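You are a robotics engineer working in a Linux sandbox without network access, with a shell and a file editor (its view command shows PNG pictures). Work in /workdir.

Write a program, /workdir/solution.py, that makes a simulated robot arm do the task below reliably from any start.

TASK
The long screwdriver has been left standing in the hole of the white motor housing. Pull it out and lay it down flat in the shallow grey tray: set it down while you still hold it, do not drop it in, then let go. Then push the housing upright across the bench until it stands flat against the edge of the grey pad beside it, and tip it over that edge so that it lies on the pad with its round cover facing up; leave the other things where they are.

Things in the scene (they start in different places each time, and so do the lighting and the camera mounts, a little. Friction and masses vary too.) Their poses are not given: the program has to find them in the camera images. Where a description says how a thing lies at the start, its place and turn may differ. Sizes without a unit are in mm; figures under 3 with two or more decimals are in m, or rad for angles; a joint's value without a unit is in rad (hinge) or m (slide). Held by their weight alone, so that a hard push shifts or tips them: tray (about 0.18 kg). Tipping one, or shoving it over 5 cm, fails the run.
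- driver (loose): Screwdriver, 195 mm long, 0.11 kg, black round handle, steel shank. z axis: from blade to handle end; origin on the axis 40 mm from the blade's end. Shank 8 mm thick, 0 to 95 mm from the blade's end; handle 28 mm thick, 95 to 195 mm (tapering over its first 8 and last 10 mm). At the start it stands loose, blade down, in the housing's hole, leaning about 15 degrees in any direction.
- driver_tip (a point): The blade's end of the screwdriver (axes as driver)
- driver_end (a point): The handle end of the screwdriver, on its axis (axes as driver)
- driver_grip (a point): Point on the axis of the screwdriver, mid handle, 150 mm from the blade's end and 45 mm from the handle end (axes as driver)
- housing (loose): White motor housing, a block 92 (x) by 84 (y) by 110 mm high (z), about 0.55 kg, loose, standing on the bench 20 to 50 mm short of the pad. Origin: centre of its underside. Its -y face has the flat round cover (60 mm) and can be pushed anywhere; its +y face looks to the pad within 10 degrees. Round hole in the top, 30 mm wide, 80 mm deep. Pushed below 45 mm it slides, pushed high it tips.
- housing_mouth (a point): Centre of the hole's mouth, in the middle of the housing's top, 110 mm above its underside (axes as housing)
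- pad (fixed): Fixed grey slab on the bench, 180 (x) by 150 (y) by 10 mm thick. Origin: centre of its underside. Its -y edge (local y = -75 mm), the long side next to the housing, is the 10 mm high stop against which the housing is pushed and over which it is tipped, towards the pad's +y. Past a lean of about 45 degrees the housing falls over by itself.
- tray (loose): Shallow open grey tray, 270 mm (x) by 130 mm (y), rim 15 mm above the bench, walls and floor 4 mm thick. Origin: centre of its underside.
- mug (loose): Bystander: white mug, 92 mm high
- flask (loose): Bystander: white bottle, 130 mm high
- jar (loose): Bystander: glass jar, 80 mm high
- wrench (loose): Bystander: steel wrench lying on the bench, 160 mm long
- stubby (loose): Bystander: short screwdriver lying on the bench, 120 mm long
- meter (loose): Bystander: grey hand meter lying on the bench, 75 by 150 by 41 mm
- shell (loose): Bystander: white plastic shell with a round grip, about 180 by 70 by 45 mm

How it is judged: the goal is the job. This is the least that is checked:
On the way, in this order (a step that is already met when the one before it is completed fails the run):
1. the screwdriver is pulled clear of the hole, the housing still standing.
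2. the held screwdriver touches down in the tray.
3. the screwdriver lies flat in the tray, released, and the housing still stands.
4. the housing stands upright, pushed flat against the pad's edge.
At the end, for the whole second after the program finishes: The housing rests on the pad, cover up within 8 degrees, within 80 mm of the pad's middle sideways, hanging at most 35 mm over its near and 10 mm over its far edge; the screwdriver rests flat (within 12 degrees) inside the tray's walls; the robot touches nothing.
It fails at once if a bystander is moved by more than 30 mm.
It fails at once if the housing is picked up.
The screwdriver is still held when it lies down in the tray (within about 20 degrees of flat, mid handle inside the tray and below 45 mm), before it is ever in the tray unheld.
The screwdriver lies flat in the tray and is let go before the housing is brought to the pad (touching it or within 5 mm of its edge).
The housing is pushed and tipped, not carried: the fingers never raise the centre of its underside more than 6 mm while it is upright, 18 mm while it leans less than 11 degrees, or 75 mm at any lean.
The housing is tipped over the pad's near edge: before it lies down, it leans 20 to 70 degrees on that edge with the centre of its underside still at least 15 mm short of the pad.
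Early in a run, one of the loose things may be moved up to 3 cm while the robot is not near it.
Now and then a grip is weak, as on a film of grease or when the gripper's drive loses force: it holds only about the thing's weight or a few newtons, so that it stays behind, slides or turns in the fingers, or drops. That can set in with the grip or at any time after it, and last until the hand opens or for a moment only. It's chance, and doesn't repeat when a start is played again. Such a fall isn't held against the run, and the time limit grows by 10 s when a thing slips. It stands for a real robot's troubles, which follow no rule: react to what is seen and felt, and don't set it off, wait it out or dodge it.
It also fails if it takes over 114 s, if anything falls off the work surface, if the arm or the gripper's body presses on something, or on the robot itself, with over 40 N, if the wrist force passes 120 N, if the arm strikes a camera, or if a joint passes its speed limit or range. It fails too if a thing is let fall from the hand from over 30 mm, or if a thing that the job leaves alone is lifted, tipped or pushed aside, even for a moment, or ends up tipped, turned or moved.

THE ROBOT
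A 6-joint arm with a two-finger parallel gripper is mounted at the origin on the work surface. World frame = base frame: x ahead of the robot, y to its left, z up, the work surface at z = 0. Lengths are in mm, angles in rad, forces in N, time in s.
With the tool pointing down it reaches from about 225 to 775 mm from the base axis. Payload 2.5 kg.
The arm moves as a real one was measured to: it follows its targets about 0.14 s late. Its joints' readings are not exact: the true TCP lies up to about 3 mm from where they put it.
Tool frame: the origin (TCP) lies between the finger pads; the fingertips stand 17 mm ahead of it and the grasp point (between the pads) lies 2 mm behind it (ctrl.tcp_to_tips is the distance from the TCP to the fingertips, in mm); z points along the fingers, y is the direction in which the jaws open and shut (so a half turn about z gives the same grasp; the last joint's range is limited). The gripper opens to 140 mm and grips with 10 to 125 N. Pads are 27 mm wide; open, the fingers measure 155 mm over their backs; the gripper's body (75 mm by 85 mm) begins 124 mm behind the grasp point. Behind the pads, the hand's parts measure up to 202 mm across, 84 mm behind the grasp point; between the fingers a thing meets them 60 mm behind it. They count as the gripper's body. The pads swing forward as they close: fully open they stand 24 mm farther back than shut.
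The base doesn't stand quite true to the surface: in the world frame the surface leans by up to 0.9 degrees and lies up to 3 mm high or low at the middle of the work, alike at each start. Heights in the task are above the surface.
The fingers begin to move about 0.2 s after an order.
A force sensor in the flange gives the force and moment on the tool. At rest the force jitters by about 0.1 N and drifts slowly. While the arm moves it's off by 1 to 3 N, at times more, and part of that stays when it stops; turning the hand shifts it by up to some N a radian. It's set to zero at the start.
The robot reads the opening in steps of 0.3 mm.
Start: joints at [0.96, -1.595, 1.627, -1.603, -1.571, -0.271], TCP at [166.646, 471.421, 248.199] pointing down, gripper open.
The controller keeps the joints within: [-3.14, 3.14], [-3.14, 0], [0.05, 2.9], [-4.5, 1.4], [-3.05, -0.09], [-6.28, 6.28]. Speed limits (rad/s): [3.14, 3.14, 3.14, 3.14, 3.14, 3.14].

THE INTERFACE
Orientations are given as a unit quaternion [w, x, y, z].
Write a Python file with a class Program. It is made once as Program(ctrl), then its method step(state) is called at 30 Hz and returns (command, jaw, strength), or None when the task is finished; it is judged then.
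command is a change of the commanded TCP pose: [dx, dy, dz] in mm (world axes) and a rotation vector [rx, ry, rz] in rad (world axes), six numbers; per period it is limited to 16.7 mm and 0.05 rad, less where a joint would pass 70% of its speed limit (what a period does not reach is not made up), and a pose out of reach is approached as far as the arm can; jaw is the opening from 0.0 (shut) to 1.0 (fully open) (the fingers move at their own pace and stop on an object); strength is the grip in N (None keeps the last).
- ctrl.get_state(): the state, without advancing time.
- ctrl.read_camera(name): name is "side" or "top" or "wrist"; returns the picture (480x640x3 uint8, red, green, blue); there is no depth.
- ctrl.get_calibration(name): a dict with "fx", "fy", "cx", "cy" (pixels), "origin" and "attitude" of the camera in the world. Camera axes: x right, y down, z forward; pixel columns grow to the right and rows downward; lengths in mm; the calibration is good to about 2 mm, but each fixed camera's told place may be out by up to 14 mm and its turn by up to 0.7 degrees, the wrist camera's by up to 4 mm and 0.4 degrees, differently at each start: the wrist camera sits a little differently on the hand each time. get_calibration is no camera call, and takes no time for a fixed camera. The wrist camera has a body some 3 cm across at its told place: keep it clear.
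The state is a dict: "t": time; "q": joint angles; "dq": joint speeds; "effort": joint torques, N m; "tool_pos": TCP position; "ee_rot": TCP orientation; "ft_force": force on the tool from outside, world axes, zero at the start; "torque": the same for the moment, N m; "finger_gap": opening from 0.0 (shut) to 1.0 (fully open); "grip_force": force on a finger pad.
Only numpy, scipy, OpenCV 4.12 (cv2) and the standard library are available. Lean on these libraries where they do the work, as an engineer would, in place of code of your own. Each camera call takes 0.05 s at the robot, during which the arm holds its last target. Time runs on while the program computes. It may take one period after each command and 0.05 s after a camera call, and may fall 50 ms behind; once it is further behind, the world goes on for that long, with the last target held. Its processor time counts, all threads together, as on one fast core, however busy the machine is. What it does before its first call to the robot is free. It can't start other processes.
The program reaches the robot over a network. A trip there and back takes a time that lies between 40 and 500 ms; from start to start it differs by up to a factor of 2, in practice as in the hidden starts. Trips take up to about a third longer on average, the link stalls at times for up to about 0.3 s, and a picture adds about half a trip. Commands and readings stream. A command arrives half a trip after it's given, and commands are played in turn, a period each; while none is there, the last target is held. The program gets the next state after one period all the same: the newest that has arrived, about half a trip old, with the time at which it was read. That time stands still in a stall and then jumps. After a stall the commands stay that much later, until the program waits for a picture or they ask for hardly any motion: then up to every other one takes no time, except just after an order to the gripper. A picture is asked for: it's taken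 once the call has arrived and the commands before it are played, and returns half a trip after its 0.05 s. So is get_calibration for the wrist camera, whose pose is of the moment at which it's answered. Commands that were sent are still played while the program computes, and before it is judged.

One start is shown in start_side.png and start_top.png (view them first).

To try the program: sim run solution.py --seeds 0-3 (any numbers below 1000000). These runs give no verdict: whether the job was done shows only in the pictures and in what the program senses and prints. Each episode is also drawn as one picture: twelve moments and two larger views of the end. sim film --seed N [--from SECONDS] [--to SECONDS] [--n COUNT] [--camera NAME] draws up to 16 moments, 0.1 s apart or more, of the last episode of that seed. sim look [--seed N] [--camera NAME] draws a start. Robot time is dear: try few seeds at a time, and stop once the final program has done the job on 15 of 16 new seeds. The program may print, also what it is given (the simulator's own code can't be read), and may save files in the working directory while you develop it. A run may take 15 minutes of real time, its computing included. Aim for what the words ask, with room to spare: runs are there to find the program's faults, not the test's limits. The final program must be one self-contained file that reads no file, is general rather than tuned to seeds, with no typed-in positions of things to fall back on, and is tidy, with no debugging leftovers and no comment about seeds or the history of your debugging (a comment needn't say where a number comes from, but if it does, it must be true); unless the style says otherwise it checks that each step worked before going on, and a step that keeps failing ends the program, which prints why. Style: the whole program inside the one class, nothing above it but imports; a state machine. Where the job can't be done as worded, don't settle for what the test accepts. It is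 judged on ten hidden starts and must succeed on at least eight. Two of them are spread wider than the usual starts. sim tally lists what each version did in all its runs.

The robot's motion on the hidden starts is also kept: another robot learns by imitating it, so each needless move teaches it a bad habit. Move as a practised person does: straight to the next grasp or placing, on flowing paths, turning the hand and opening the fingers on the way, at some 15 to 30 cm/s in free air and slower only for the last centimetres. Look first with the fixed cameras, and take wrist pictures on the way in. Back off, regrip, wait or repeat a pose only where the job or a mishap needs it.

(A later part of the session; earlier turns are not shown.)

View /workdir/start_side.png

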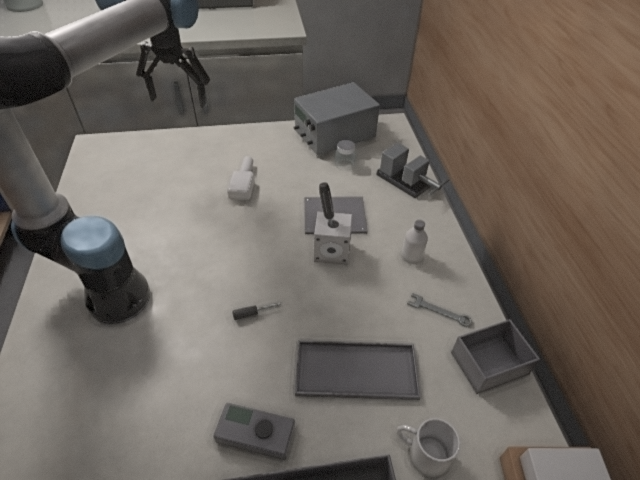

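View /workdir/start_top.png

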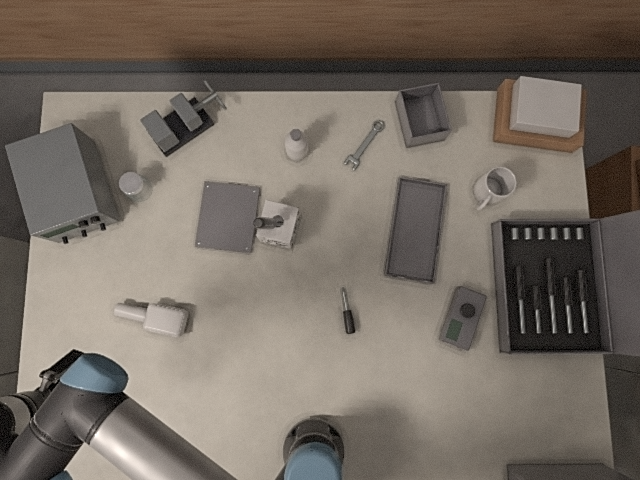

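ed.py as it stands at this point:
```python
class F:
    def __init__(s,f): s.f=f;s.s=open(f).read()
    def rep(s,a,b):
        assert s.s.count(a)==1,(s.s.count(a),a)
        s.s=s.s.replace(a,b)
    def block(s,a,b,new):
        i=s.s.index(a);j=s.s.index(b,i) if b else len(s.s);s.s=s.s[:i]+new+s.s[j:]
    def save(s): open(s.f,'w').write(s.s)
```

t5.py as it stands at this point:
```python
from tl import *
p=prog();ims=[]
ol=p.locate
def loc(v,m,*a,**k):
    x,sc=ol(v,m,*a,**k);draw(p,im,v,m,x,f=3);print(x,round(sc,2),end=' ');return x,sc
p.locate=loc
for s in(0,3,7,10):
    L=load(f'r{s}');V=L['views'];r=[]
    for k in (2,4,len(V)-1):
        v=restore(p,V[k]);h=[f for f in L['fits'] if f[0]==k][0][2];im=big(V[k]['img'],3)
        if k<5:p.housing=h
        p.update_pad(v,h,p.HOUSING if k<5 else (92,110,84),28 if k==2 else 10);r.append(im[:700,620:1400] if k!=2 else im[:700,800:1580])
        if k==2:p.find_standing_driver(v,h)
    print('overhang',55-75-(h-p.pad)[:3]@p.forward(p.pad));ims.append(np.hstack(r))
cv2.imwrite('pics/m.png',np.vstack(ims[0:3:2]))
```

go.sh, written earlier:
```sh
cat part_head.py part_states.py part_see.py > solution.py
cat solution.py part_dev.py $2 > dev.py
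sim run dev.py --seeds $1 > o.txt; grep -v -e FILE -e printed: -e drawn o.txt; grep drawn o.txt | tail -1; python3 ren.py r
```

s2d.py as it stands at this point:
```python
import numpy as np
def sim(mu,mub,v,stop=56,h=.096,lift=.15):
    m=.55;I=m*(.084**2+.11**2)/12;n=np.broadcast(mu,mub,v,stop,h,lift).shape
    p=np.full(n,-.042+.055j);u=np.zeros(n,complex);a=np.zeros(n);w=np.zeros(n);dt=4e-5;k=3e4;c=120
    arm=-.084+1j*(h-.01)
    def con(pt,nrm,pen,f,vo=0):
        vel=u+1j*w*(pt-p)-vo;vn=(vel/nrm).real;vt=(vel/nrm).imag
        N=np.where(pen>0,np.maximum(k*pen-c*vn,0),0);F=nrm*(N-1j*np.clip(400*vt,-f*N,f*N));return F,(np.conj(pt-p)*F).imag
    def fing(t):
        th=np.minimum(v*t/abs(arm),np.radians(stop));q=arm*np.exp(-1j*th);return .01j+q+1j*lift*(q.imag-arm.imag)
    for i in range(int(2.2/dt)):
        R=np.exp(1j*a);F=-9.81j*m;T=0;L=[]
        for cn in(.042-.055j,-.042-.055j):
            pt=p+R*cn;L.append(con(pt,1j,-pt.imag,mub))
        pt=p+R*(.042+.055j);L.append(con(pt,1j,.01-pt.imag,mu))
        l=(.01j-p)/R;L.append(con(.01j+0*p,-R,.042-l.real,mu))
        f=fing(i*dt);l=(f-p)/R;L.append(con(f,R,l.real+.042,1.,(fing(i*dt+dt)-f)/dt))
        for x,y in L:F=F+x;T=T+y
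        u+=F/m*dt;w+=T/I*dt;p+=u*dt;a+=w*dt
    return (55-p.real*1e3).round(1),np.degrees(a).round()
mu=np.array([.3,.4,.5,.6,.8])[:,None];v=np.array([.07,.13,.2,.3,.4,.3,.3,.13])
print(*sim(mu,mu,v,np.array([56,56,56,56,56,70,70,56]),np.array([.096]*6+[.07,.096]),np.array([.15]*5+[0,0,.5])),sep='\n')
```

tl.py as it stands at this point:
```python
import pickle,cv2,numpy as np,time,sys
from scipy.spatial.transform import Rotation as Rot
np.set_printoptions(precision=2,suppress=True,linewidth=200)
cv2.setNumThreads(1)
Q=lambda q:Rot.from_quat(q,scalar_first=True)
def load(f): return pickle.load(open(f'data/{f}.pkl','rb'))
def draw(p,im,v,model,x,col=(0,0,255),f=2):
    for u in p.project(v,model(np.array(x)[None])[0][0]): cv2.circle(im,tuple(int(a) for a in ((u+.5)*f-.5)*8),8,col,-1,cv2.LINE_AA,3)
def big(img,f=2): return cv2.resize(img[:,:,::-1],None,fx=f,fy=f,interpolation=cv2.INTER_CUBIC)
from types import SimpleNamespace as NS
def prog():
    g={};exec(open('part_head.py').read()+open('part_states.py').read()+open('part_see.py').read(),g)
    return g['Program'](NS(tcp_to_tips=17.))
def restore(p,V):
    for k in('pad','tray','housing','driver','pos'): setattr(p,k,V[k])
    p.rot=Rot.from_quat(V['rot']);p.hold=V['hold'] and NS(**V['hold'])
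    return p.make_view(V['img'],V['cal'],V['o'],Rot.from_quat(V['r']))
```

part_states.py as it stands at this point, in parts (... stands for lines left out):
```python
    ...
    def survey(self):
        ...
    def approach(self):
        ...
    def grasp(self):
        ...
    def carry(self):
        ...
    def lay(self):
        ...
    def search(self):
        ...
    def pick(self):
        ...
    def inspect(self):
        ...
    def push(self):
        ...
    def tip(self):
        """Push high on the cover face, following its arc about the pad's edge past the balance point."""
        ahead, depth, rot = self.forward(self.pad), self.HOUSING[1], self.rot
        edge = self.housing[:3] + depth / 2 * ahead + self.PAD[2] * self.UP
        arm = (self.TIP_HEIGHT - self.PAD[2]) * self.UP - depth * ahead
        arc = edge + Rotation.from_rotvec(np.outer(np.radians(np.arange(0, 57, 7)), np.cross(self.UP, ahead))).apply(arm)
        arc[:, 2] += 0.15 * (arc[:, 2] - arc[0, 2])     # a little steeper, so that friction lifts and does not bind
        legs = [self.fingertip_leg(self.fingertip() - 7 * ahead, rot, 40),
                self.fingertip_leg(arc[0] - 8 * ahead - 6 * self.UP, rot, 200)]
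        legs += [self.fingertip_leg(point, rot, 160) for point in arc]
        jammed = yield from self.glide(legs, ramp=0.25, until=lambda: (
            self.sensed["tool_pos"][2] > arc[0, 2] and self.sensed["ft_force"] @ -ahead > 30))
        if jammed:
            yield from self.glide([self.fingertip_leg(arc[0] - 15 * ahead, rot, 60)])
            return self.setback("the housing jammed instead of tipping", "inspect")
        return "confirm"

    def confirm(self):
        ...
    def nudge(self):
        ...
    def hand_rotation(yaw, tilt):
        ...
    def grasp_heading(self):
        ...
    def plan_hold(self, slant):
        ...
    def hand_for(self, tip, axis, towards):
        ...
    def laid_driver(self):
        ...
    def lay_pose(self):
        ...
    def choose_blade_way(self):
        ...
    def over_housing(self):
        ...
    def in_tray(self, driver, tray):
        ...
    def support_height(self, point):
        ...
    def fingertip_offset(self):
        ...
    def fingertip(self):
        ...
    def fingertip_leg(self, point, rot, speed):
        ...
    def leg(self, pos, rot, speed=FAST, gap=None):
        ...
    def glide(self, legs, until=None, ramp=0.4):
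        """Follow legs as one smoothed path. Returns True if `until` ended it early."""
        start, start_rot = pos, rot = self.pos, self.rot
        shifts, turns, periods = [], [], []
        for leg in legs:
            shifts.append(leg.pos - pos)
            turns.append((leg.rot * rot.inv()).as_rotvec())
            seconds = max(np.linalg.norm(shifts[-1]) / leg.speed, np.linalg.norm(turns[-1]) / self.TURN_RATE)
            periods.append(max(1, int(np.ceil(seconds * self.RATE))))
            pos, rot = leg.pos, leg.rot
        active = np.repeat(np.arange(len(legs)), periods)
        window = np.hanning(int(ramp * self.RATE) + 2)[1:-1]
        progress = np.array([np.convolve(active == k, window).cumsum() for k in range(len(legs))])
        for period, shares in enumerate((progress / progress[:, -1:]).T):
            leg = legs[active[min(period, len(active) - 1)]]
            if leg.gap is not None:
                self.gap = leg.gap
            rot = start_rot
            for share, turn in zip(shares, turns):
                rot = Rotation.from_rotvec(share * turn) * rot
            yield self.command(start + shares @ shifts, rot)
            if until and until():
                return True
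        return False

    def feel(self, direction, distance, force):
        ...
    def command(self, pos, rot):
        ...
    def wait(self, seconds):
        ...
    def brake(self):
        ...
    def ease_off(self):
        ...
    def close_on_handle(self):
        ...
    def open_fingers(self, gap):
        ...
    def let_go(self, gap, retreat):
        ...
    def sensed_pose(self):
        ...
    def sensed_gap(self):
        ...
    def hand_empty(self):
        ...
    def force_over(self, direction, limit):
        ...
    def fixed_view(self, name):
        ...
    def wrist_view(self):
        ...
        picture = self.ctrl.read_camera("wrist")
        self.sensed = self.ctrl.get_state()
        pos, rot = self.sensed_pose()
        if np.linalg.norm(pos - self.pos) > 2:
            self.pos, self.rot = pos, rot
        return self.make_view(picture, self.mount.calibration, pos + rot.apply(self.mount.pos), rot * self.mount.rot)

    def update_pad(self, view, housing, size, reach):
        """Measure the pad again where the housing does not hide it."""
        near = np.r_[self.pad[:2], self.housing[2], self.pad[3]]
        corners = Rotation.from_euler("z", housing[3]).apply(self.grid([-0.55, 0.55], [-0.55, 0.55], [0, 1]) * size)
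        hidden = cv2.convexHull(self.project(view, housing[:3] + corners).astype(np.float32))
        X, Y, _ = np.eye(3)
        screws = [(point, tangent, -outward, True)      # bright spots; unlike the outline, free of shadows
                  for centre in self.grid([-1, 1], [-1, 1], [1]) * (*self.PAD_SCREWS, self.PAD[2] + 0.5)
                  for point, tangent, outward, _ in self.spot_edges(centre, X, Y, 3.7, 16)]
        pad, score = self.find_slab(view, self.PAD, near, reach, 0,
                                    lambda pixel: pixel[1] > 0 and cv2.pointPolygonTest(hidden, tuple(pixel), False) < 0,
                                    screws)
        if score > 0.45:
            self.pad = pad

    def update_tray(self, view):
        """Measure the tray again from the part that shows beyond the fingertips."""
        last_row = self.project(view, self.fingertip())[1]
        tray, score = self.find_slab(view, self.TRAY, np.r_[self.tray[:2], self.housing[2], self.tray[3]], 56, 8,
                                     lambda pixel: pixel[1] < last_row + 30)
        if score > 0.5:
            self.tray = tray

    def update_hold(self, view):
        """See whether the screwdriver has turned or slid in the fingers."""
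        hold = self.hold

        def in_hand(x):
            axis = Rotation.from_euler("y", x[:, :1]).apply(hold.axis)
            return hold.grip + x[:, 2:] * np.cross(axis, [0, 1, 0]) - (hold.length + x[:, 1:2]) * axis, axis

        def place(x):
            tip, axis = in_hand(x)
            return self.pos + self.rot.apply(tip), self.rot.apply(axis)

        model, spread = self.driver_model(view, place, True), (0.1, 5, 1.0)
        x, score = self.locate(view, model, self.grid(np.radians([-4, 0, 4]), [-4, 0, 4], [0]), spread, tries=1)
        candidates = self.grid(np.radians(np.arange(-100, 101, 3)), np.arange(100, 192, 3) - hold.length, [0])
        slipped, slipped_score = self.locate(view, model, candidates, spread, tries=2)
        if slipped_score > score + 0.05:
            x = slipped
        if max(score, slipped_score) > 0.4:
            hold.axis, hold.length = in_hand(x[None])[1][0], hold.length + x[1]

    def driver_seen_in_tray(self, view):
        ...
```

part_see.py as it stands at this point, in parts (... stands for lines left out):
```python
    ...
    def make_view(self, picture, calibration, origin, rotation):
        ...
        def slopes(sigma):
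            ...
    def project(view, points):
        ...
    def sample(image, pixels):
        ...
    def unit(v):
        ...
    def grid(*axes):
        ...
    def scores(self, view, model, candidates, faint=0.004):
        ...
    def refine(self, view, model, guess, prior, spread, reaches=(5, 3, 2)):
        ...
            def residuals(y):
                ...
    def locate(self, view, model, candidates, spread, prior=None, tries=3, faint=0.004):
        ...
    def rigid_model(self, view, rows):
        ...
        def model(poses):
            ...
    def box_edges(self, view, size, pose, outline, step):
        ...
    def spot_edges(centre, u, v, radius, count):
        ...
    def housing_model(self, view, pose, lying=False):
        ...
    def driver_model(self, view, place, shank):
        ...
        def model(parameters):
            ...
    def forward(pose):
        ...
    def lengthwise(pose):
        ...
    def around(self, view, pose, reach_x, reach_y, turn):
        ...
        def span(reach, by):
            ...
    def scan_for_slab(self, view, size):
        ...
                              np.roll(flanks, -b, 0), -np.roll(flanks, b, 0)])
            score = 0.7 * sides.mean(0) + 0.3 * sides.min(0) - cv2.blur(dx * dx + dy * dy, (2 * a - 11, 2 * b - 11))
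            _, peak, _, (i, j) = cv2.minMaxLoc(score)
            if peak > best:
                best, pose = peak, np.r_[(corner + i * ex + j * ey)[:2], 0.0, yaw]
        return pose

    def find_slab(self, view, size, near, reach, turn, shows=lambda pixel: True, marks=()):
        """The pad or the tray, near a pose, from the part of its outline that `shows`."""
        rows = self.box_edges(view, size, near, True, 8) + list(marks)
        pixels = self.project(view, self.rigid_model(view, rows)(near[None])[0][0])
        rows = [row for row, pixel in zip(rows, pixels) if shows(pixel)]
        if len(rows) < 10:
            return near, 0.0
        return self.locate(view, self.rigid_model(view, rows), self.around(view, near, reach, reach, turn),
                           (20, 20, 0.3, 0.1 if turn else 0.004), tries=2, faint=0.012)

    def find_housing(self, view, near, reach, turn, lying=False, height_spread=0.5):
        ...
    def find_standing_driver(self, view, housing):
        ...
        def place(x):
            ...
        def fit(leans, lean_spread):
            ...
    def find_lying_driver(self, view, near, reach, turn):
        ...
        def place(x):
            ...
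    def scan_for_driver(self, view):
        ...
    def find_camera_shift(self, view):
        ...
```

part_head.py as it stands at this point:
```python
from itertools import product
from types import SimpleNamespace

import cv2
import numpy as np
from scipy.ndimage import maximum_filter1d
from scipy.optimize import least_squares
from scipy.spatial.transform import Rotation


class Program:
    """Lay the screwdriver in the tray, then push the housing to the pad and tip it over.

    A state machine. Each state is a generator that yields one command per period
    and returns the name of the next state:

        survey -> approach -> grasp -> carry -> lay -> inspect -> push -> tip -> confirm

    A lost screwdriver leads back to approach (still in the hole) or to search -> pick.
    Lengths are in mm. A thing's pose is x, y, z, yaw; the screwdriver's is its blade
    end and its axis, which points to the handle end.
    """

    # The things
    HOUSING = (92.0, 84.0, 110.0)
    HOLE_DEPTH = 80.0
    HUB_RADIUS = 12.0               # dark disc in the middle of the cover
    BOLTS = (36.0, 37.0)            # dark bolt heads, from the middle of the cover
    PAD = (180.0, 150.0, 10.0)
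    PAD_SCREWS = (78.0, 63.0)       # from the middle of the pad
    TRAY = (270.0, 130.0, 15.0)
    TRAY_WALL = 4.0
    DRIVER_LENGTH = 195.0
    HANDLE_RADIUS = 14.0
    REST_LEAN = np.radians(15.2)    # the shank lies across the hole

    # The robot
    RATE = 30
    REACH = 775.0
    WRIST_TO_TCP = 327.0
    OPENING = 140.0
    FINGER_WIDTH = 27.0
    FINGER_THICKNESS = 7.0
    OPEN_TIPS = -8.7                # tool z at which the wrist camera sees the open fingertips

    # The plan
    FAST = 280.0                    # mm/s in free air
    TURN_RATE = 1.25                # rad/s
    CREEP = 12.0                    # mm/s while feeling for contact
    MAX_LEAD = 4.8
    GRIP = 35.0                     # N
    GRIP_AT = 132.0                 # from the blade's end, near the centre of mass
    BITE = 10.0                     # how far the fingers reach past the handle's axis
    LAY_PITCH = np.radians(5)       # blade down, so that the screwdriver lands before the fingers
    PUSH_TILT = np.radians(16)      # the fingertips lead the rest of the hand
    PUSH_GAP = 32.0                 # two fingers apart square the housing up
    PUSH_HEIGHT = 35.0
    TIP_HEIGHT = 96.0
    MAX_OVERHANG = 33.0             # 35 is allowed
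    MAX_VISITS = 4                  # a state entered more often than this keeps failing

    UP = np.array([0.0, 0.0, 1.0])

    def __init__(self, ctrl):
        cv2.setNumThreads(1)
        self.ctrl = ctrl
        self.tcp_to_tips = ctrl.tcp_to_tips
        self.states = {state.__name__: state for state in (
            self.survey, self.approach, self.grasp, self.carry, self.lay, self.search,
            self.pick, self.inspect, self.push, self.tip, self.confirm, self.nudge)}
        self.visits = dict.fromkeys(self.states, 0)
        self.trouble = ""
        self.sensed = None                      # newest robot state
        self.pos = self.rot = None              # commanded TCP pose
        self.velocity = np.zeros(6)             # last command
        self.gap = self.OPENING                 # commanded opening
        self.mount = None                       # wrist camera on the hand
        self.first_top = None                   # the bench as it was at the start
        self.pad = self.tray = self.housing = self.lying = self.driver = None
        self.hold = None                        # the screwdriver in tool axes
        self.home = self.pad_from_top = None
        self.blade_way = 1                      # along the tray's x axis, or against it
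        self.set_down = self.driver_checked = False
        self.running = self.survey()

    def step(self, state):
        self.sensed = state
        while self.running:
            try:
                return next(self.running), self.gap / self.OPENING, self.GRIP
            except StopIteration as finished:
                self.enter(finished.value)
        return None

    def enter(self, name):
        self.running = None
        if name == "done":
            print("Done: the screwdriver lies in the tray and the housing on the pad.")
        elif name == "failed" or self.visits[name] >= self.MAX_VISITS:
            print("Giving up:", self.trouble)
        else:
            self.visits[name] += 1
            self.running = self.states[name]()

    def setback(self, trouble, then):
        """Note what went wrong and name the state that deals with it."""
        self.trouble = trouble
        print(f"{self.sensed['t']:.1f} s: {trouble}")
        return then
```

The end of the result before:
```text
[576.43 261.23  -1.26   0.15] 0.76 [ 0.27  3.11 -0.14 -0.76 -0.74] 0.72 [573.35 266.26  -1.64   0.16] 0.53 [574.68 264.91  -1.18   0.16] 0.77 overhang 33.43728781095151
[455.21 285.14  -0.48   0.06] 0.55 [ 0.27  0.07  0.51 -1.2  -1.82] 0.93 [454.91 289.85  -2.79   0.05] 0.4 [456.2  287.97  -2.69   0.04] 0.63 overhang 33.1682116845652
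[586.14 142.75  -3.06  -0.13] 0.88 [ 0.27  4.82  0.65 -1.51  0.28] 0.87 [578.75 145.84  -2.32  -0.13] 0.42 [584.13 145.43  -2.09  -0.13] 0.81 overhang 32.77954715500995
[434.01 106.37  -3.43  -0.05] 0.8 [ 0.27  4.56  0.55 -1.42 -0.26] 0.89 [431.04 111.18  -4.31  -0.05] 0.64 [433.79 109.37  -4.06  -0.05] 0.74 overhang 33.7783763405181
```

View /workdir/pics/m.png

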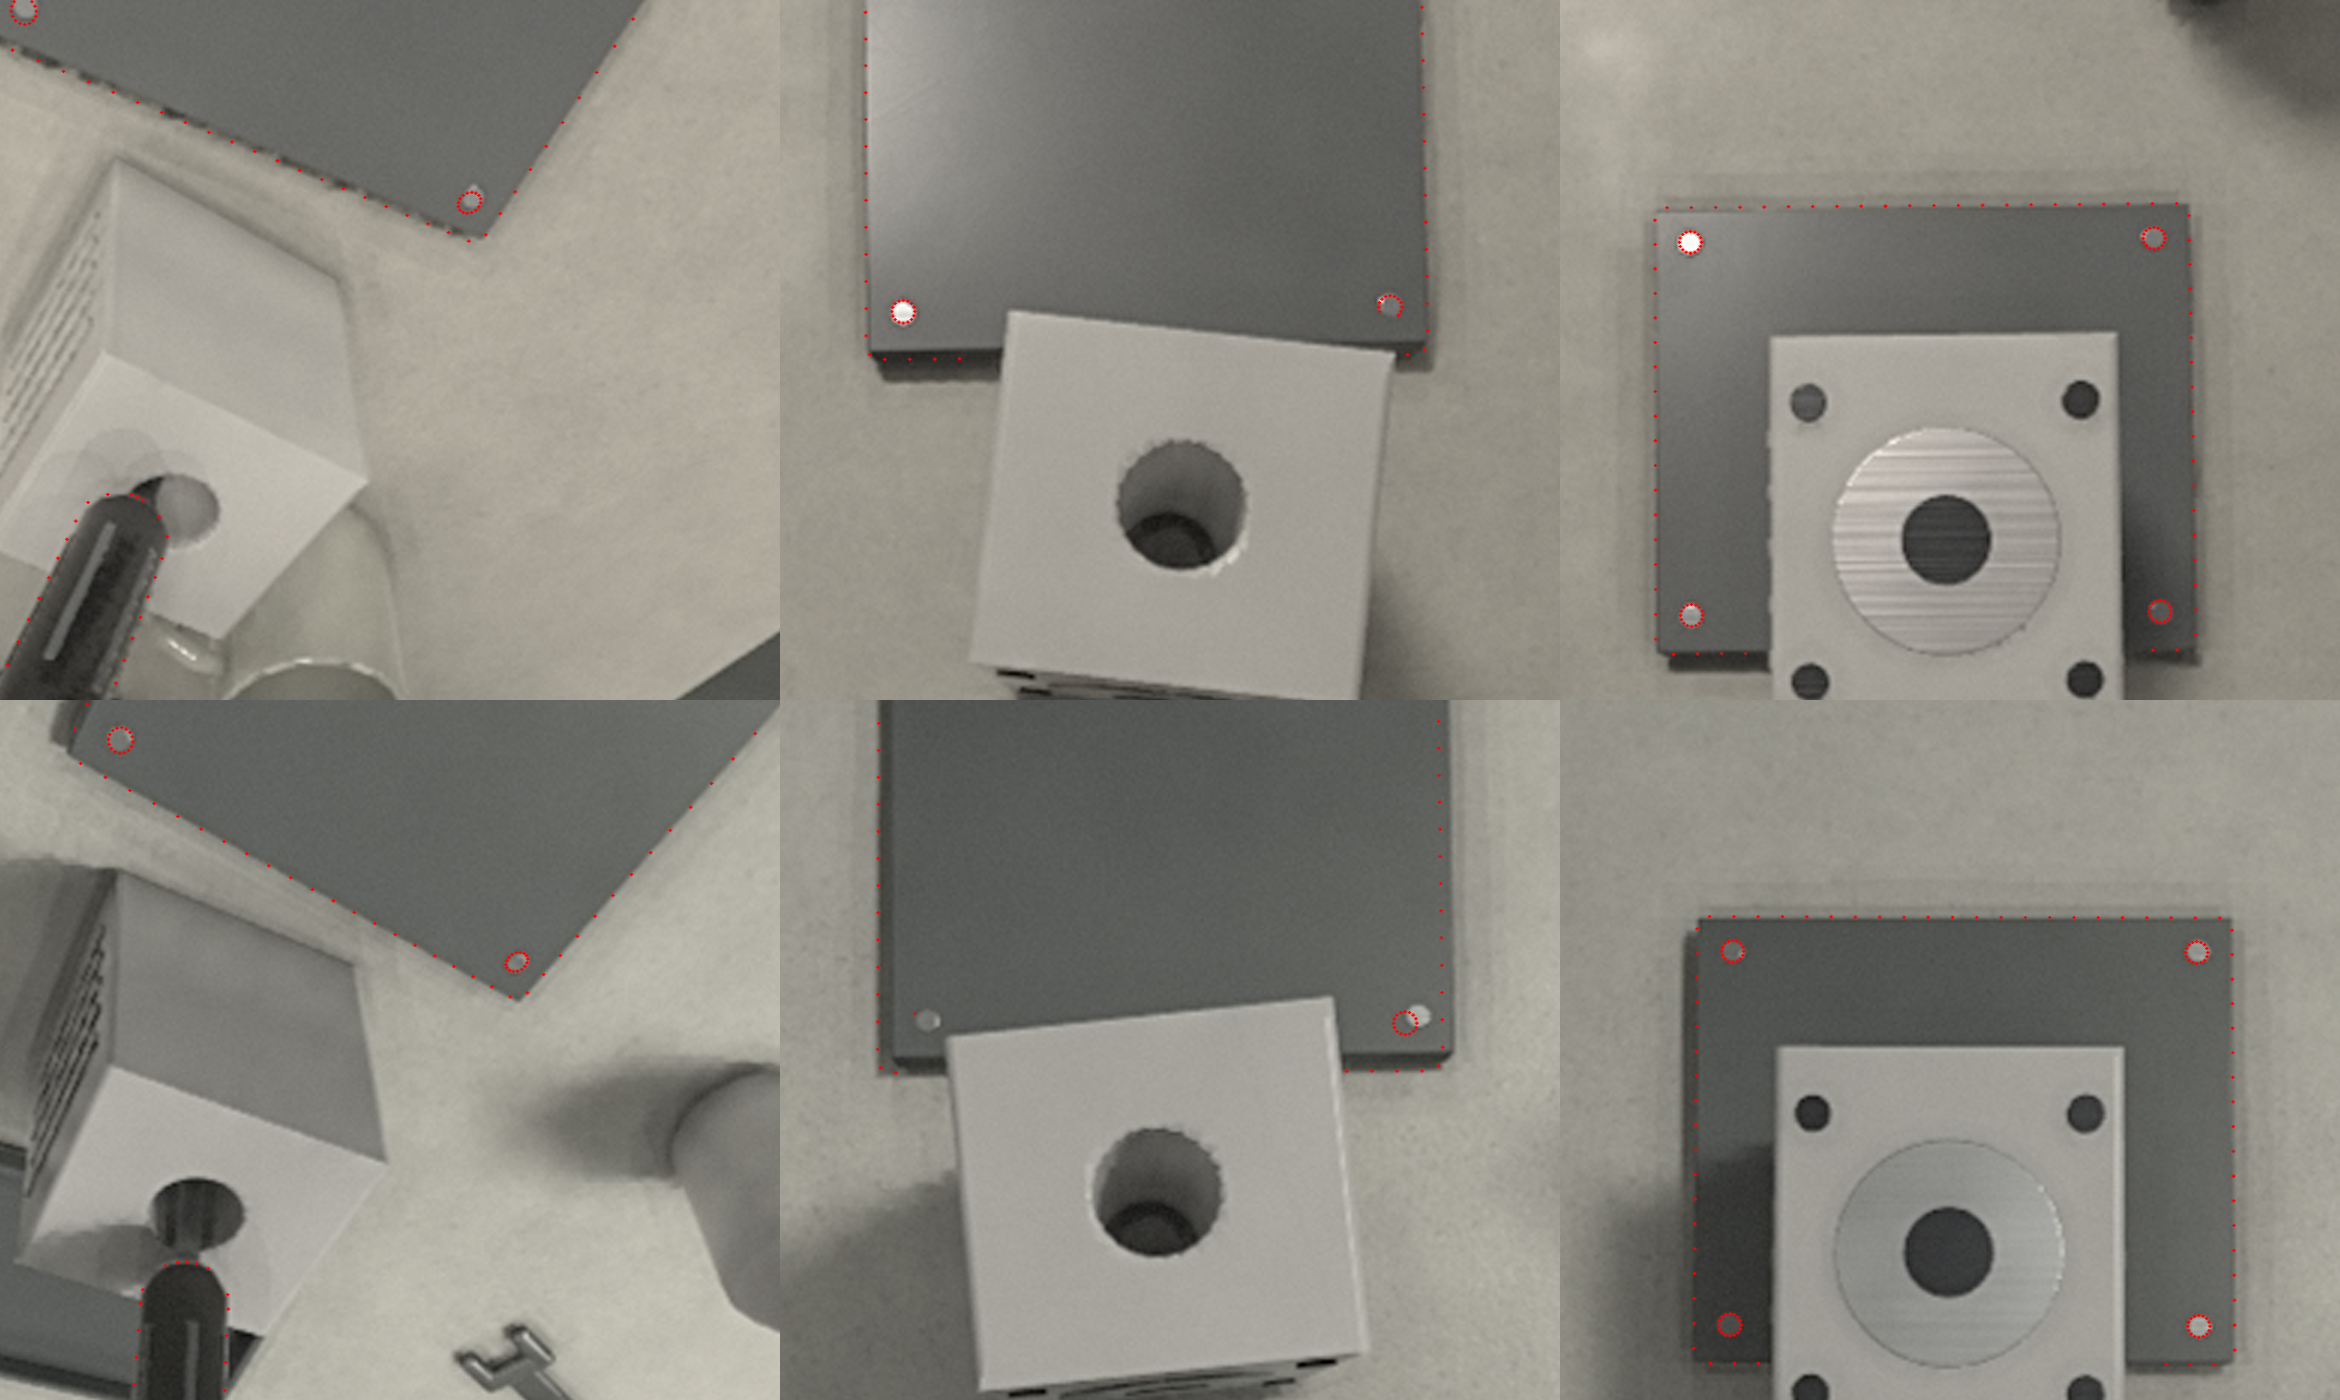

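```bash
cd /workdir; python3 - <<'E'
s=open('s2d.py').read()
s=s[:s.index('mu=np.array([.3')]
s=s.replace("def sim(mu,mub,v,stop=56,h=.096,lift=.15):","def sim(mu,mub,v,stop,h,lift,acc):")
s=s.replace("th=np.minimum(v*t/abs(arm),np.radians(stop));q=arm*np.exp(-1j*th);return .01j+q+1j*lift*(q.imag-arm.imag)",
"d=np.where(t<v/acc,.5*acc*t*t,v*t-.5*v*v/acc);th=np.minimum(d/abs(arm),np.radians(stop));q=arm*np.exp(-1j*th);return .01j+q+1j*lift*(q.imag-arm.imag)+np.minimum(d-th*abs(arm),.03)").replace("2.2/dt","1.6/dt")
s+='''
C=np.array([(v,st,h,l,a) for v in(.16,.3,.4) for h in(.096,.08,.065) for st,l,a in((56,.15,1.5),(56,.15,.55),(40,.15,1.5),(56,.4,1.5))]).T
mu=np.array([.25,.32,.4])[:,None];r,a=sim(mu,mu,*C)
for i in range(C.shape[1]):print(C[:,i],r[:,i],a[:,i])
'''
exec(s)
E
```

```text
[ 0.16  56.     0.096  0.15   1.5  ] [33.2 32.5 31.3] [-90. -90. -90.]
[ 0.16  56.     0.096  0.15   0.55 ] [33.2 32.5 31.3] [-90. -90. -90.]
[ 0.16  40.     0.096  0.15   1.5  ] [33.1 32.5 31.3] [-90. -90. -90.]
[ 0.16  56.     0.096  0.4    1.5  ] [33.2 32.6 31.3] [-90. -90. -90.]
[ 0.16 56.    0.08  0.15  1.5 ] [33.1 32.4 31.2] [-90. -90. -90.]
[ 0.16 56.    0.08  0.15  0.55] [33.1 32.4 31.2] [-90. -90. -90.]
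[ 0.16 40.    0.08  0.15  1.5 ] [32.8 32.3 31.1] [-90. -90. -90.]
[ 0.16 56.    0.08  0.4   1.5 ] [33.2 32.5 31.3] [-90. -90. -90.]
[ 0.16  56.     0.065  0.15   1.5  ] [33.  32.4 31.2] [-90. -90. -90.]
[ 0.16  56.     0.065  0.15   0.55 ] [33.  32.4 31.2] [-90. -90. -90.]
[ 0.16  40.     0.065  0.15   1.5  ] [34.  33.1 31.6] [-90. -90. -90.]
[ 0.16  56.     0.065  0.4    1.5  ] [33.2 32.5 31.3] [-90. -90. -90.]
[ 0.3   56.     0.096  0.15   1.5  ] [31.4 31.  30. ] [-90. -90. -90.]
[ 0.3   56.     0.096  0.15   0.55 ] [31.4 31.  30. ] [-90. -90. -90.]
[ 0.3   40.     0.096  0.15   1.5  ] [31.1 30.8 29.8] [-90. -90. -90.]
[ 0.3   56.     0.096  0.4    1.5  ] [31.6 31.2 30.1] [-90. -90. -90.]
[ 0.3  56.    0.08  0.15  1.5 ] [31.1 30.7 29.7] [-90. -90. -90.]
[ 0.3  56.    0.08  0.15  0.55] [31.1 30.7 29.7] [-90. -90. -90.]
[ 0.3  40.    0.08  0.15  1.5 ] [30.3 30.  29.1] [-90. -90. -90.]
[ 0.3  56.    0.08  0.4   1.5 ] [31.5 31.  29.9] [-90. -90. -90.]
[ 0.3   56.     0.065  0.15   1.5  ] [30.8 30.4 29.5] [-90. -90. -90.]
[ 0.3   56.     0.065  0.15   0.55 ] [30.9 30.5 29.5] [-90. -90. -90.]
[ 0.3   40.     0.065  0.15   1.5  ] [31.6 30.5 29. ] [-90. -90. -90.]
[ 0.3   56.     0.065  0.4    1.5  ] [31.4 30.9 29.9] [-90. -90. -90.]
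[ 0.4   56.     0.096  0.15   1.5  ] [29.6 29.3 28.5] [-90. -90. -90.]
[ 0.4   56.     0.096  0.15   0.55 ] [31.2 30.7 29.7] [-90. -90. -90.]
[ 0.4   40.     0.096  0.15   1.5  ] [29.  28.9 28.2] [-90. -90. -90.]
[ 0.4   56.     0.096  0.4    1.5  ] [29.9 29.6 28.8] [-90. -90. -90.]
[ 0.4  56.    0.08  0.15  1.5 ] [28.9 28.8 28.1] [-90. -90. -90.]
[ 0.4  56.    0.08  0.15  0.55] [31.  30.6 29.5] [-90. -90. -90.]
[ 0.4  40.    0.08  0.15  1.5 ] [27.6 27.6 27.1] [-90. -90. -90.]
[ 0.4  56.    0.08  0.4   1.5 ] [29.6 29.4 28.5] [-90. -90. -90.]
[ 0.4   56.     0.065  0.15   1.5  ] [28.5 28.4 27.7] [-90. -90. -90.]
[ 0.4   56.     0.065  0.15   0.55 ] [30.9 30.5 29.4] [-90. -90. -90.]
[ 0.4   40.     0.065  0.15   1.5  ] [27.7 27.6 26.8] [-90. -90. -90.]
[ 0.4   56.     0.065  0.4    1.5  ] [29.5 29.2 28.4] [-90. -90. -90.]
```

```bash
cd /workdir; python3 - <<'E'
from ed import F
f=F('part_states.py')
f.rep("np.arange(0, 57, 7)","np.arange(0, 43, 7)")
f.rep("legs += [self.fingertip_leg(point, rot, 160) for point in arc]","""# A brisk finish leaves its foot less time to skid back from the pad as it falls.
        legs += [self.fingertip_leg(point, rot, min(110 + 50 * k, 300))
                 for k, point in enumerate([*arc, arc[-1] + 55 * ahead])]""")
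f.rep("0.15 * (arc","0.12 * (arc")
f.block("        shifts, turns, periods = [], [], []","            if leg.gap is not None:",'''        shifts, turns, periods = [], [], []
        for leg in legs:
            shifts.append(leg.pos - pos)
            turns.append((leg.rot * rot.inv()).as_rotvec())
            seconds = max(np.linalg.norm(shifts[-1]) / leg.speed, np.linalg.norm(turns[-1]) / self.TURN_RATE)
            periods.append(max(seconds * self.RATE, 1e-3))
            pos, rot = leg.pos, leg.rot
        ends = np.cumsum(periods)
        clock = np.arange(np.ceil(ends[-1]) + 1)
        window = np.hanning(int(ramp * self.RATE) + 2)[1:-1]
        progress = np.array([np.convolve(np.diff(np.interp(clock, [end - length, end], [0, 1])), window).cumsum()
                             for end, length in zip(ends, periods)])
        for period, shares in enumerate((progress / progress[:, -1:]).T):
            leg = legs[min(np.searchsorted(ends, period, "right"), len(legs) - 1)]
''')
f.block("    def update_pad(","    def update_hold(",'''    def update_pad(self, view, housing, size, reach):
        """Measure the pad again, by its edges and bright screws, where the housing does not hide it."""
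        near = np.r_[self.pad[:2], self.housing[2], self.pad[3]]
        corners = Rotation.from_euler("z", housing[3]).apply(self.grid([-0.52, 0.52], [-0.52, 0.52], [0, 1]) * size)
        hidden = cv2.convexHull(self.project(view, housing[:3] + corners).astype(np.float32))
        X, Y, _ = np.eye(3)
        rows = self.box_edges(view, self.PAD, near, False, 8)
        for screw in self.grid([-1, 1], [-1, 1], [1]) * (*self.PAD_SCREWS, self.PAD[2] + 0.5):
            rows += [(point, tangent, -outward, True) for point, tangent, outward, _ in self.spot_edges(screw, X, Y, 3.7, 16)]
        pad, score = self.find_part(view, rows, near, reach, 0,
                                    lambda pixel: pixel[1] > 0 and cv2.pointPolygonTest(hidden, tuple(pixel), False) < 0)
        if score > 0.45:
            self.pad = pad

    def update_tray(self, view):
        """Measure the tray again from the part that shows beyond the fingertips."""
        near = np.r_[self.tray[:2], self.housing[2], self.tray[3]]
        last_row = self.project(view, self.fingertip())[1] + 30
        tray, score = self.find_part(view, self.box_edges(view, self.TRAY, near, True, 8), near, 56, 8,
                                     lambda pixel: pixel[1] < last_row)
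        if score > 0.5:
            self.tray = tray

''')
f.save()
f=F('part_see.py')
f.block("    def find_slab(","        pixels = self.project(view, self.rigid",'''    def find_slab(self, view, size, near, reach, turn):
        """The pad or the tray, near a pose, by its dark outline."""
        return self.find_part(view, self.box_edges(view, size, near, True, 12), near, reach, turn, lambda pixel: True)

    def find_part(self, view, rows, near, reach, turn, shows):
        """A flat thing near a pose, from those of its edge points whose pixel `shows`."""
''')
f.save()
f=F('part_head.py');f.rep("TIP_HEIGHT = 96.0","TIP_HEIGHT = 86.0");f.save()
E
python3 t5.py; bash go.sh 1,2,4,6,8,9
```

```text
[576.31 261.24  -1.2    0.15] 0.75 [ 0.27  3.11 -0.14 -0.76 -0.74] 0.72 [573.42 266.46  -1.74   0.16] 0.87 [574.71 264.98  -1.22   0.16] 0.84 overhang 33.4930167965321
[455.21 285.14  -0.48   0.06] 0.54 [ 0.27  0.07  0.51 -1.2  -1.82] 0.93 [455.12 289.92  -2.95   0.05] 0.78 [456.35 288.05  -2.83   0.04] 0.82 overhang 33.22913878072568
[586.23 142.71  -3.11  -0.13] 0.92 [ 0.27  4.82  0.65 -1.51  0.28] 0.87 [583.19 147.68  -2.7   -0.13] 0.88 [584.24 145.47  -2.21  -0.13] 0.9 overhang 32.83557570632171
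[434.01 106.37  -3.43  -0.05] 0.8 [ 0.27  4.56  0.55 -1.42 -0.26] 0.89 [430.88 111.54  -4.43  -0.04] 0.8 [433.75 109.44  -4.16  -0.05] 0.82 overhang 33.83136351611107
seed 1: ran (21.27 s, 0.6 s of it while the program computed)
  peaks (forces smoothed over 0.04 s; joint_speed as a share of its limit): {'wrist_N': 21.66, 'joint_speed': 0.39}
    0.0 survey>approach  camera_s[-0.88 -2.44 -0.45 -0.  ]=0.96 part[488.33 351.55   0.03   0.15]=0.96 part[ 610.41 -304.65   -0.01    0.11]=0.98 housing[495.11 207.7    0.06   0.02]=0.64
    3.1 approach>grasp  housing[503.41 188.76  -1.59   0.  ]=0.81 part[496.44 331.7   -1.49   0.14]=0.87 fit[ 0.27  6.12  0.88 -0.79  0.31]=0.94
    5.0 grasp>carry 
    8.5 carry>lay  part[ 640.02 -340.6    -1.5     0.11]=0.91 hold[ 0.03 -0.26 -1.12]=0.59 hold[-1.59 10.56 -0.73]=0.53
    11.2 lay>inspect  dz 0.2
    14.2 inspect>push  part[ 640.21 -349.22   -1.58    0.11]=0.76 lying_dr[ 604.76 -354.36   16.41   -3.04]=0.85 housing[502.22 191.4   -1.95   0.02]=0.90 part[494.68 334.69  -2.15   0.15]=0.75
    17.2 push>tip  short -0.0
    18.4 tip>confirm 
    19.8 confirm>done  housing[488.97 280.46   7.91   0.14]=0.97 part[495.47 333.38  -2.41   0.15]=0.80 res [-14.21  31.39   0.97]
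    Done: the screwdriver lies in the tray and the housing on the pad.
seed 2: ran (24.34 s, 0.56 s of it while the program computed)
  peaks (forces smoothed over 0.04 s; joint_speed as a share of its limit): {'wrist_N': 24.39, 'joint_speed': 0.32}
    0.0 survey>approach  camera_s[-2.46  1.06  0.8   0.  ]=0.98 part[641.74 306.77   0.05  -0.07]=0.77 part[ 580.74 -312.75   -0.      0.06]=0.96 housing[628.84 149.12   0.02   0.06]=0.77
    4.2 approach>grasp  housing[612.25 148.13   2.24   0.03]=0.79 part[623.85 301.5    2.25  -0.07]=0.79 fit[ 0.27  1.79 -0.38 -0.07 -1.29]=0.89
    6.3 grasp>carry 
    10.2 carry>lay  part[ 577.93 -302.72    2.19    0.09]=0.88 hold[ 0.01  1.01 -1.28]=0.55 hold[ 0.04  1.27 -2.27]=0.64
    13.6 lay>inspect  dz -4.1
    16.5 inspect>push  part[ 595.03 -290.96    2.19    0.09]=0.97 lying_dr[ 540.03 -317.35   20.23   -2.97]=0.86 housing[612.78 147.03   1.57   0.  ]=0.81 part[625.19 305.29   1.26  -0.09]=0.89
    20.0 push>tip  short 0.9
    21.2 tip>confirm 
    22.8 confirm>done  housing[625.92 251.43  11.19  -0.1 ]=0.97 part[625.9  303.75   0.89  -0.1 ]=0.91 res [ 4.66 32.11  0.97]
    Done: the screwdriver lies in the tray and the housing on the pad.
seed 4: ran (22.86 s, 0.57 s of it while the program computed)
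  peaks (forces smoothed over 0.04 s; joint_speed as a share of its limit): {'wrist_N': 20.39, 'joint_speed': 0.63}
    0.0 survey>approach  camera_s[ 1.39  0.35  3.21 -0.  ]=0.96 part[597.3  350.1    0.01   0.16]=0.97 part[ 617.75 -156.8    -0.07    0.06]=0.97 housing[610.96 207.13   0.05   0.3 ]=0.84
    3.9 approach>grasp  housing[622.46 207.39  -0.76   0.3 ]=0.81 part[602.73 350.42  -0.66   0.17]=0.91 fit[ 0.27  3.75 -0.72 -1.99  0.52]=0.91
    5.9 grasp>carry 
    9.4 carry>lay  part[ 643.73 -167.17   -0.77    0.08]=0.94 hold[ 0.05  0.07 -0.88]=0.60 hold[ 0.07 -0.04 -0.88]=0.60
    12.5 lay>inspect  dz -2.2
    15.3 inspect>push  part[ 641.73 -172.62   -0.79    0.08]=0.97 lying_dr[ 605.53 -171.68   17.21   -3.1 ]=0.85 housing[619.89 210.24  -0.31   0.3 ]=0.81 part[600.26 353.34  -0.48   0.17]=0.90
    18.6 push>tip  short -0.1
    19.9 tip>confirm 
    21.4 confirm>done  housing[605.69 301.73   9.23   0.17]=0.90 part[601.56 351.99  -0.41   0.17]=0.92 res [-4.68 30.21  0.9 ]
    Done: the screwdriver lies in the tray and the housing on the pad.
seed 6: ran (36.6 s, 0.86 s of it while the program computed)
  peaks (forces smoothed over 0.04 s; joint_speed as a share of its limit): {'wrist_N': 25.59, 'joint_speed': 0.34}
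    0.0 survey>approach  camera_s[ 0.31  1.28 -2.46 -0.  ]=0.98 part[663.86 119.49   0.07  -0.06]=0.96 part[ 614.14 -313.94    0.04    0.14]=0.97 housing[670.67 -27.07   0.09  -0.11]=0.75
    4.2 approach>grasp  housing[677.19 -28.53  -1.09  -0.11]=0.75 part[667.12 120.97  -0.93  -0.07]=0.91 fit[ 0.27  2.13 -0.45 -0.51 -1.86]=0.97
    6.1 grasp>carry 
    9.5 carry>lay  part[ 636.87 -309.83   -0.99    0.14]=0.89 hold[ 0.02 -3.75  1.7 ]=0.44 hold[ -1.53 -34.48  -1.13]=0.58
    15.8 lay>inspect  dz -4.9
    18.4 s: the screwdriver is not seen lying in the tray
    18.4 inspect>search  part[ 642.11 -304.92   -0.96    0.14]=0.91 lying_dr[ 641.25 -315.74   16.91   -2.96]=0.84
    22.4 search>pick  lying_dr[ 637.98 -315.68   16.9    -3.  ]=0.86 lying_dr[ 610.97 -319.56   16.9     0.13]=0.63 lying_dr[ 774.87 -294.55   16.92    1.87]=0.38 lying_dr[ 767.04 -296.2    16.91   -1.62]=0.45 lying_dr[135.66 625.44  12.91   0.85]=0.39 lying_dr[152.34 646.79  12.9   -2.27]=0.26 lying_dr[ 60.7  748.66  12.92  -2.96]=0.39 lying_dr[ 67.67 752.42  12.92   0.71]=0.36
    27.6 pick>inspect  lying_dr[ 633.14 -312.48   16.81   -3.01]=0.74
    29.6 inspect>push  housing[674.39 -23.85   1.5   -0.11]=0.83 part[664.8  124.63   1.42  -0.06]=0.86
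    32.5 push>tip  short -0.7
    33.7 tip>confirm 
    35.1 confirm>done  housing[680.17  71.17  11.5   -0.06]=0.91 part[665.24 123.46   1.31  -0.06]=0.91 res [18.05 31.29  0.91]
    Done: the screwdriver lies in the tray and the housing on the pad.
seed 8: ran (23.5 s, 0.45 s of it while the program computed)
  peaks (forces smoothed over 0.04 s; joint_speed as a share of its limit): {'wrist_N': 24.2, 'joint_speed': 0.47}
    0.0 survey>approach  camera_s[-0.43 -0.88 -0.89 -0.  ]=0.95 part[474.57 283.33   0.07   0.13]=0.93 part[ 571.84 -290.14    0.07   -0.05]=0.98 housing[507.76 131.02   0.08   0.08]=0.71
    4.0 approach>grasp  housing[503.25 140.59   3.88   0.08]=0.84 part[469.32 290.23   3.89   0.13]=0.81 fit[ 0.27  4.82  0.44 -0.34  1.35]=0.71
    5.9 grasp>carry 
    9.6 carry>lay  part[ 584.49 -276.26    3.65   -0.04]=0.93 hold[-0.02  3.8  -0.64]=0.61 hold[-0.71 27.69  0.23]=0.61
    12.9 lay>inspect  dz -2.4
    15.8 inspect>push  part[ 581.84 -301.13    3.63   -0.04]=0.97 lying_dr[ 552.22 -271.54   21.82    3.11]=0.82 housing[503.72 141.03  -2.38   0.12]=0.85 part[467.91 291.98  -2.44   0.15]=0.76
    19.2 push>tip  short 0.3
    20.4 tip>confirm 
    22.0 confirm>done  housing[489.78 241.38   7.69   0.14]=0.86 part[469.65 289.73  -2.05   0.14]=0.92 res [12.93 30.75  0.86]
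    Done: the screwdriver lies in the tray and the housing on the pad.
seed 9: ran (22.99 s, 0.6 s of it while the program computed)
  peaks (forces smoothed over 0.04 s; joint_speed as a share of its limit): {'wrist_N': 25.65, 'joint_speed': 0.38}
    0.0 survey>approach  camera_s[ 0.8   1.99 -0.51 -0.  ]=0.98 part[514.65 323.33   0.06   0.09]=0.90 part[ 537.47 -105.5     0.01   -0.11]=0.96 housing[533.29 172.5    0.05   0.2 ]=0.84
    3.8 approach>grasp  housing[518.68 166.88  -3.04   0.2 ]=0.73 part[498.5  316.08  -3.03   0.09]=0.65 fit[ 0.27  2.44 -0.28  0.03 -1.41]=0.89
    5.8 grasp>carry 
    9.6 carry>lay  part[ 540.05 -101.51   -3.03   -0.12]=0.86 hold[ 0.02 -1.79 -1.72]=0.54 hold[-0.01  0.43  0.1 ]=0.59
    12.7 lay>inspect  dz -2.2
    15.6 inspect>push  part[534.23 -93.89  -3.1   -0.11]=0.96 lying_dr[500.93 -99.02  14.95   2.98]=0.75 housing[516.95 169.37  -2.71   0.2 ]=0.86 part[495.29 321.54  -2.67   0.1 ]=0.86
    18.8 push>tip  short 1.8
    19.9 tip>confirm 
    21.5 confirm>done  housing[508.32 270.81   7.72   0.1 ]=0.96 part[496.87 320.16  -2.13   0.1 ]=0.85 res [ 6.29 30.27  0.96]
    Done: the screwdriver lies in the tray and the housing on the pad.
6 run
seed 9 drawn, picture: /workdir/pics/film_57_9.png
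```

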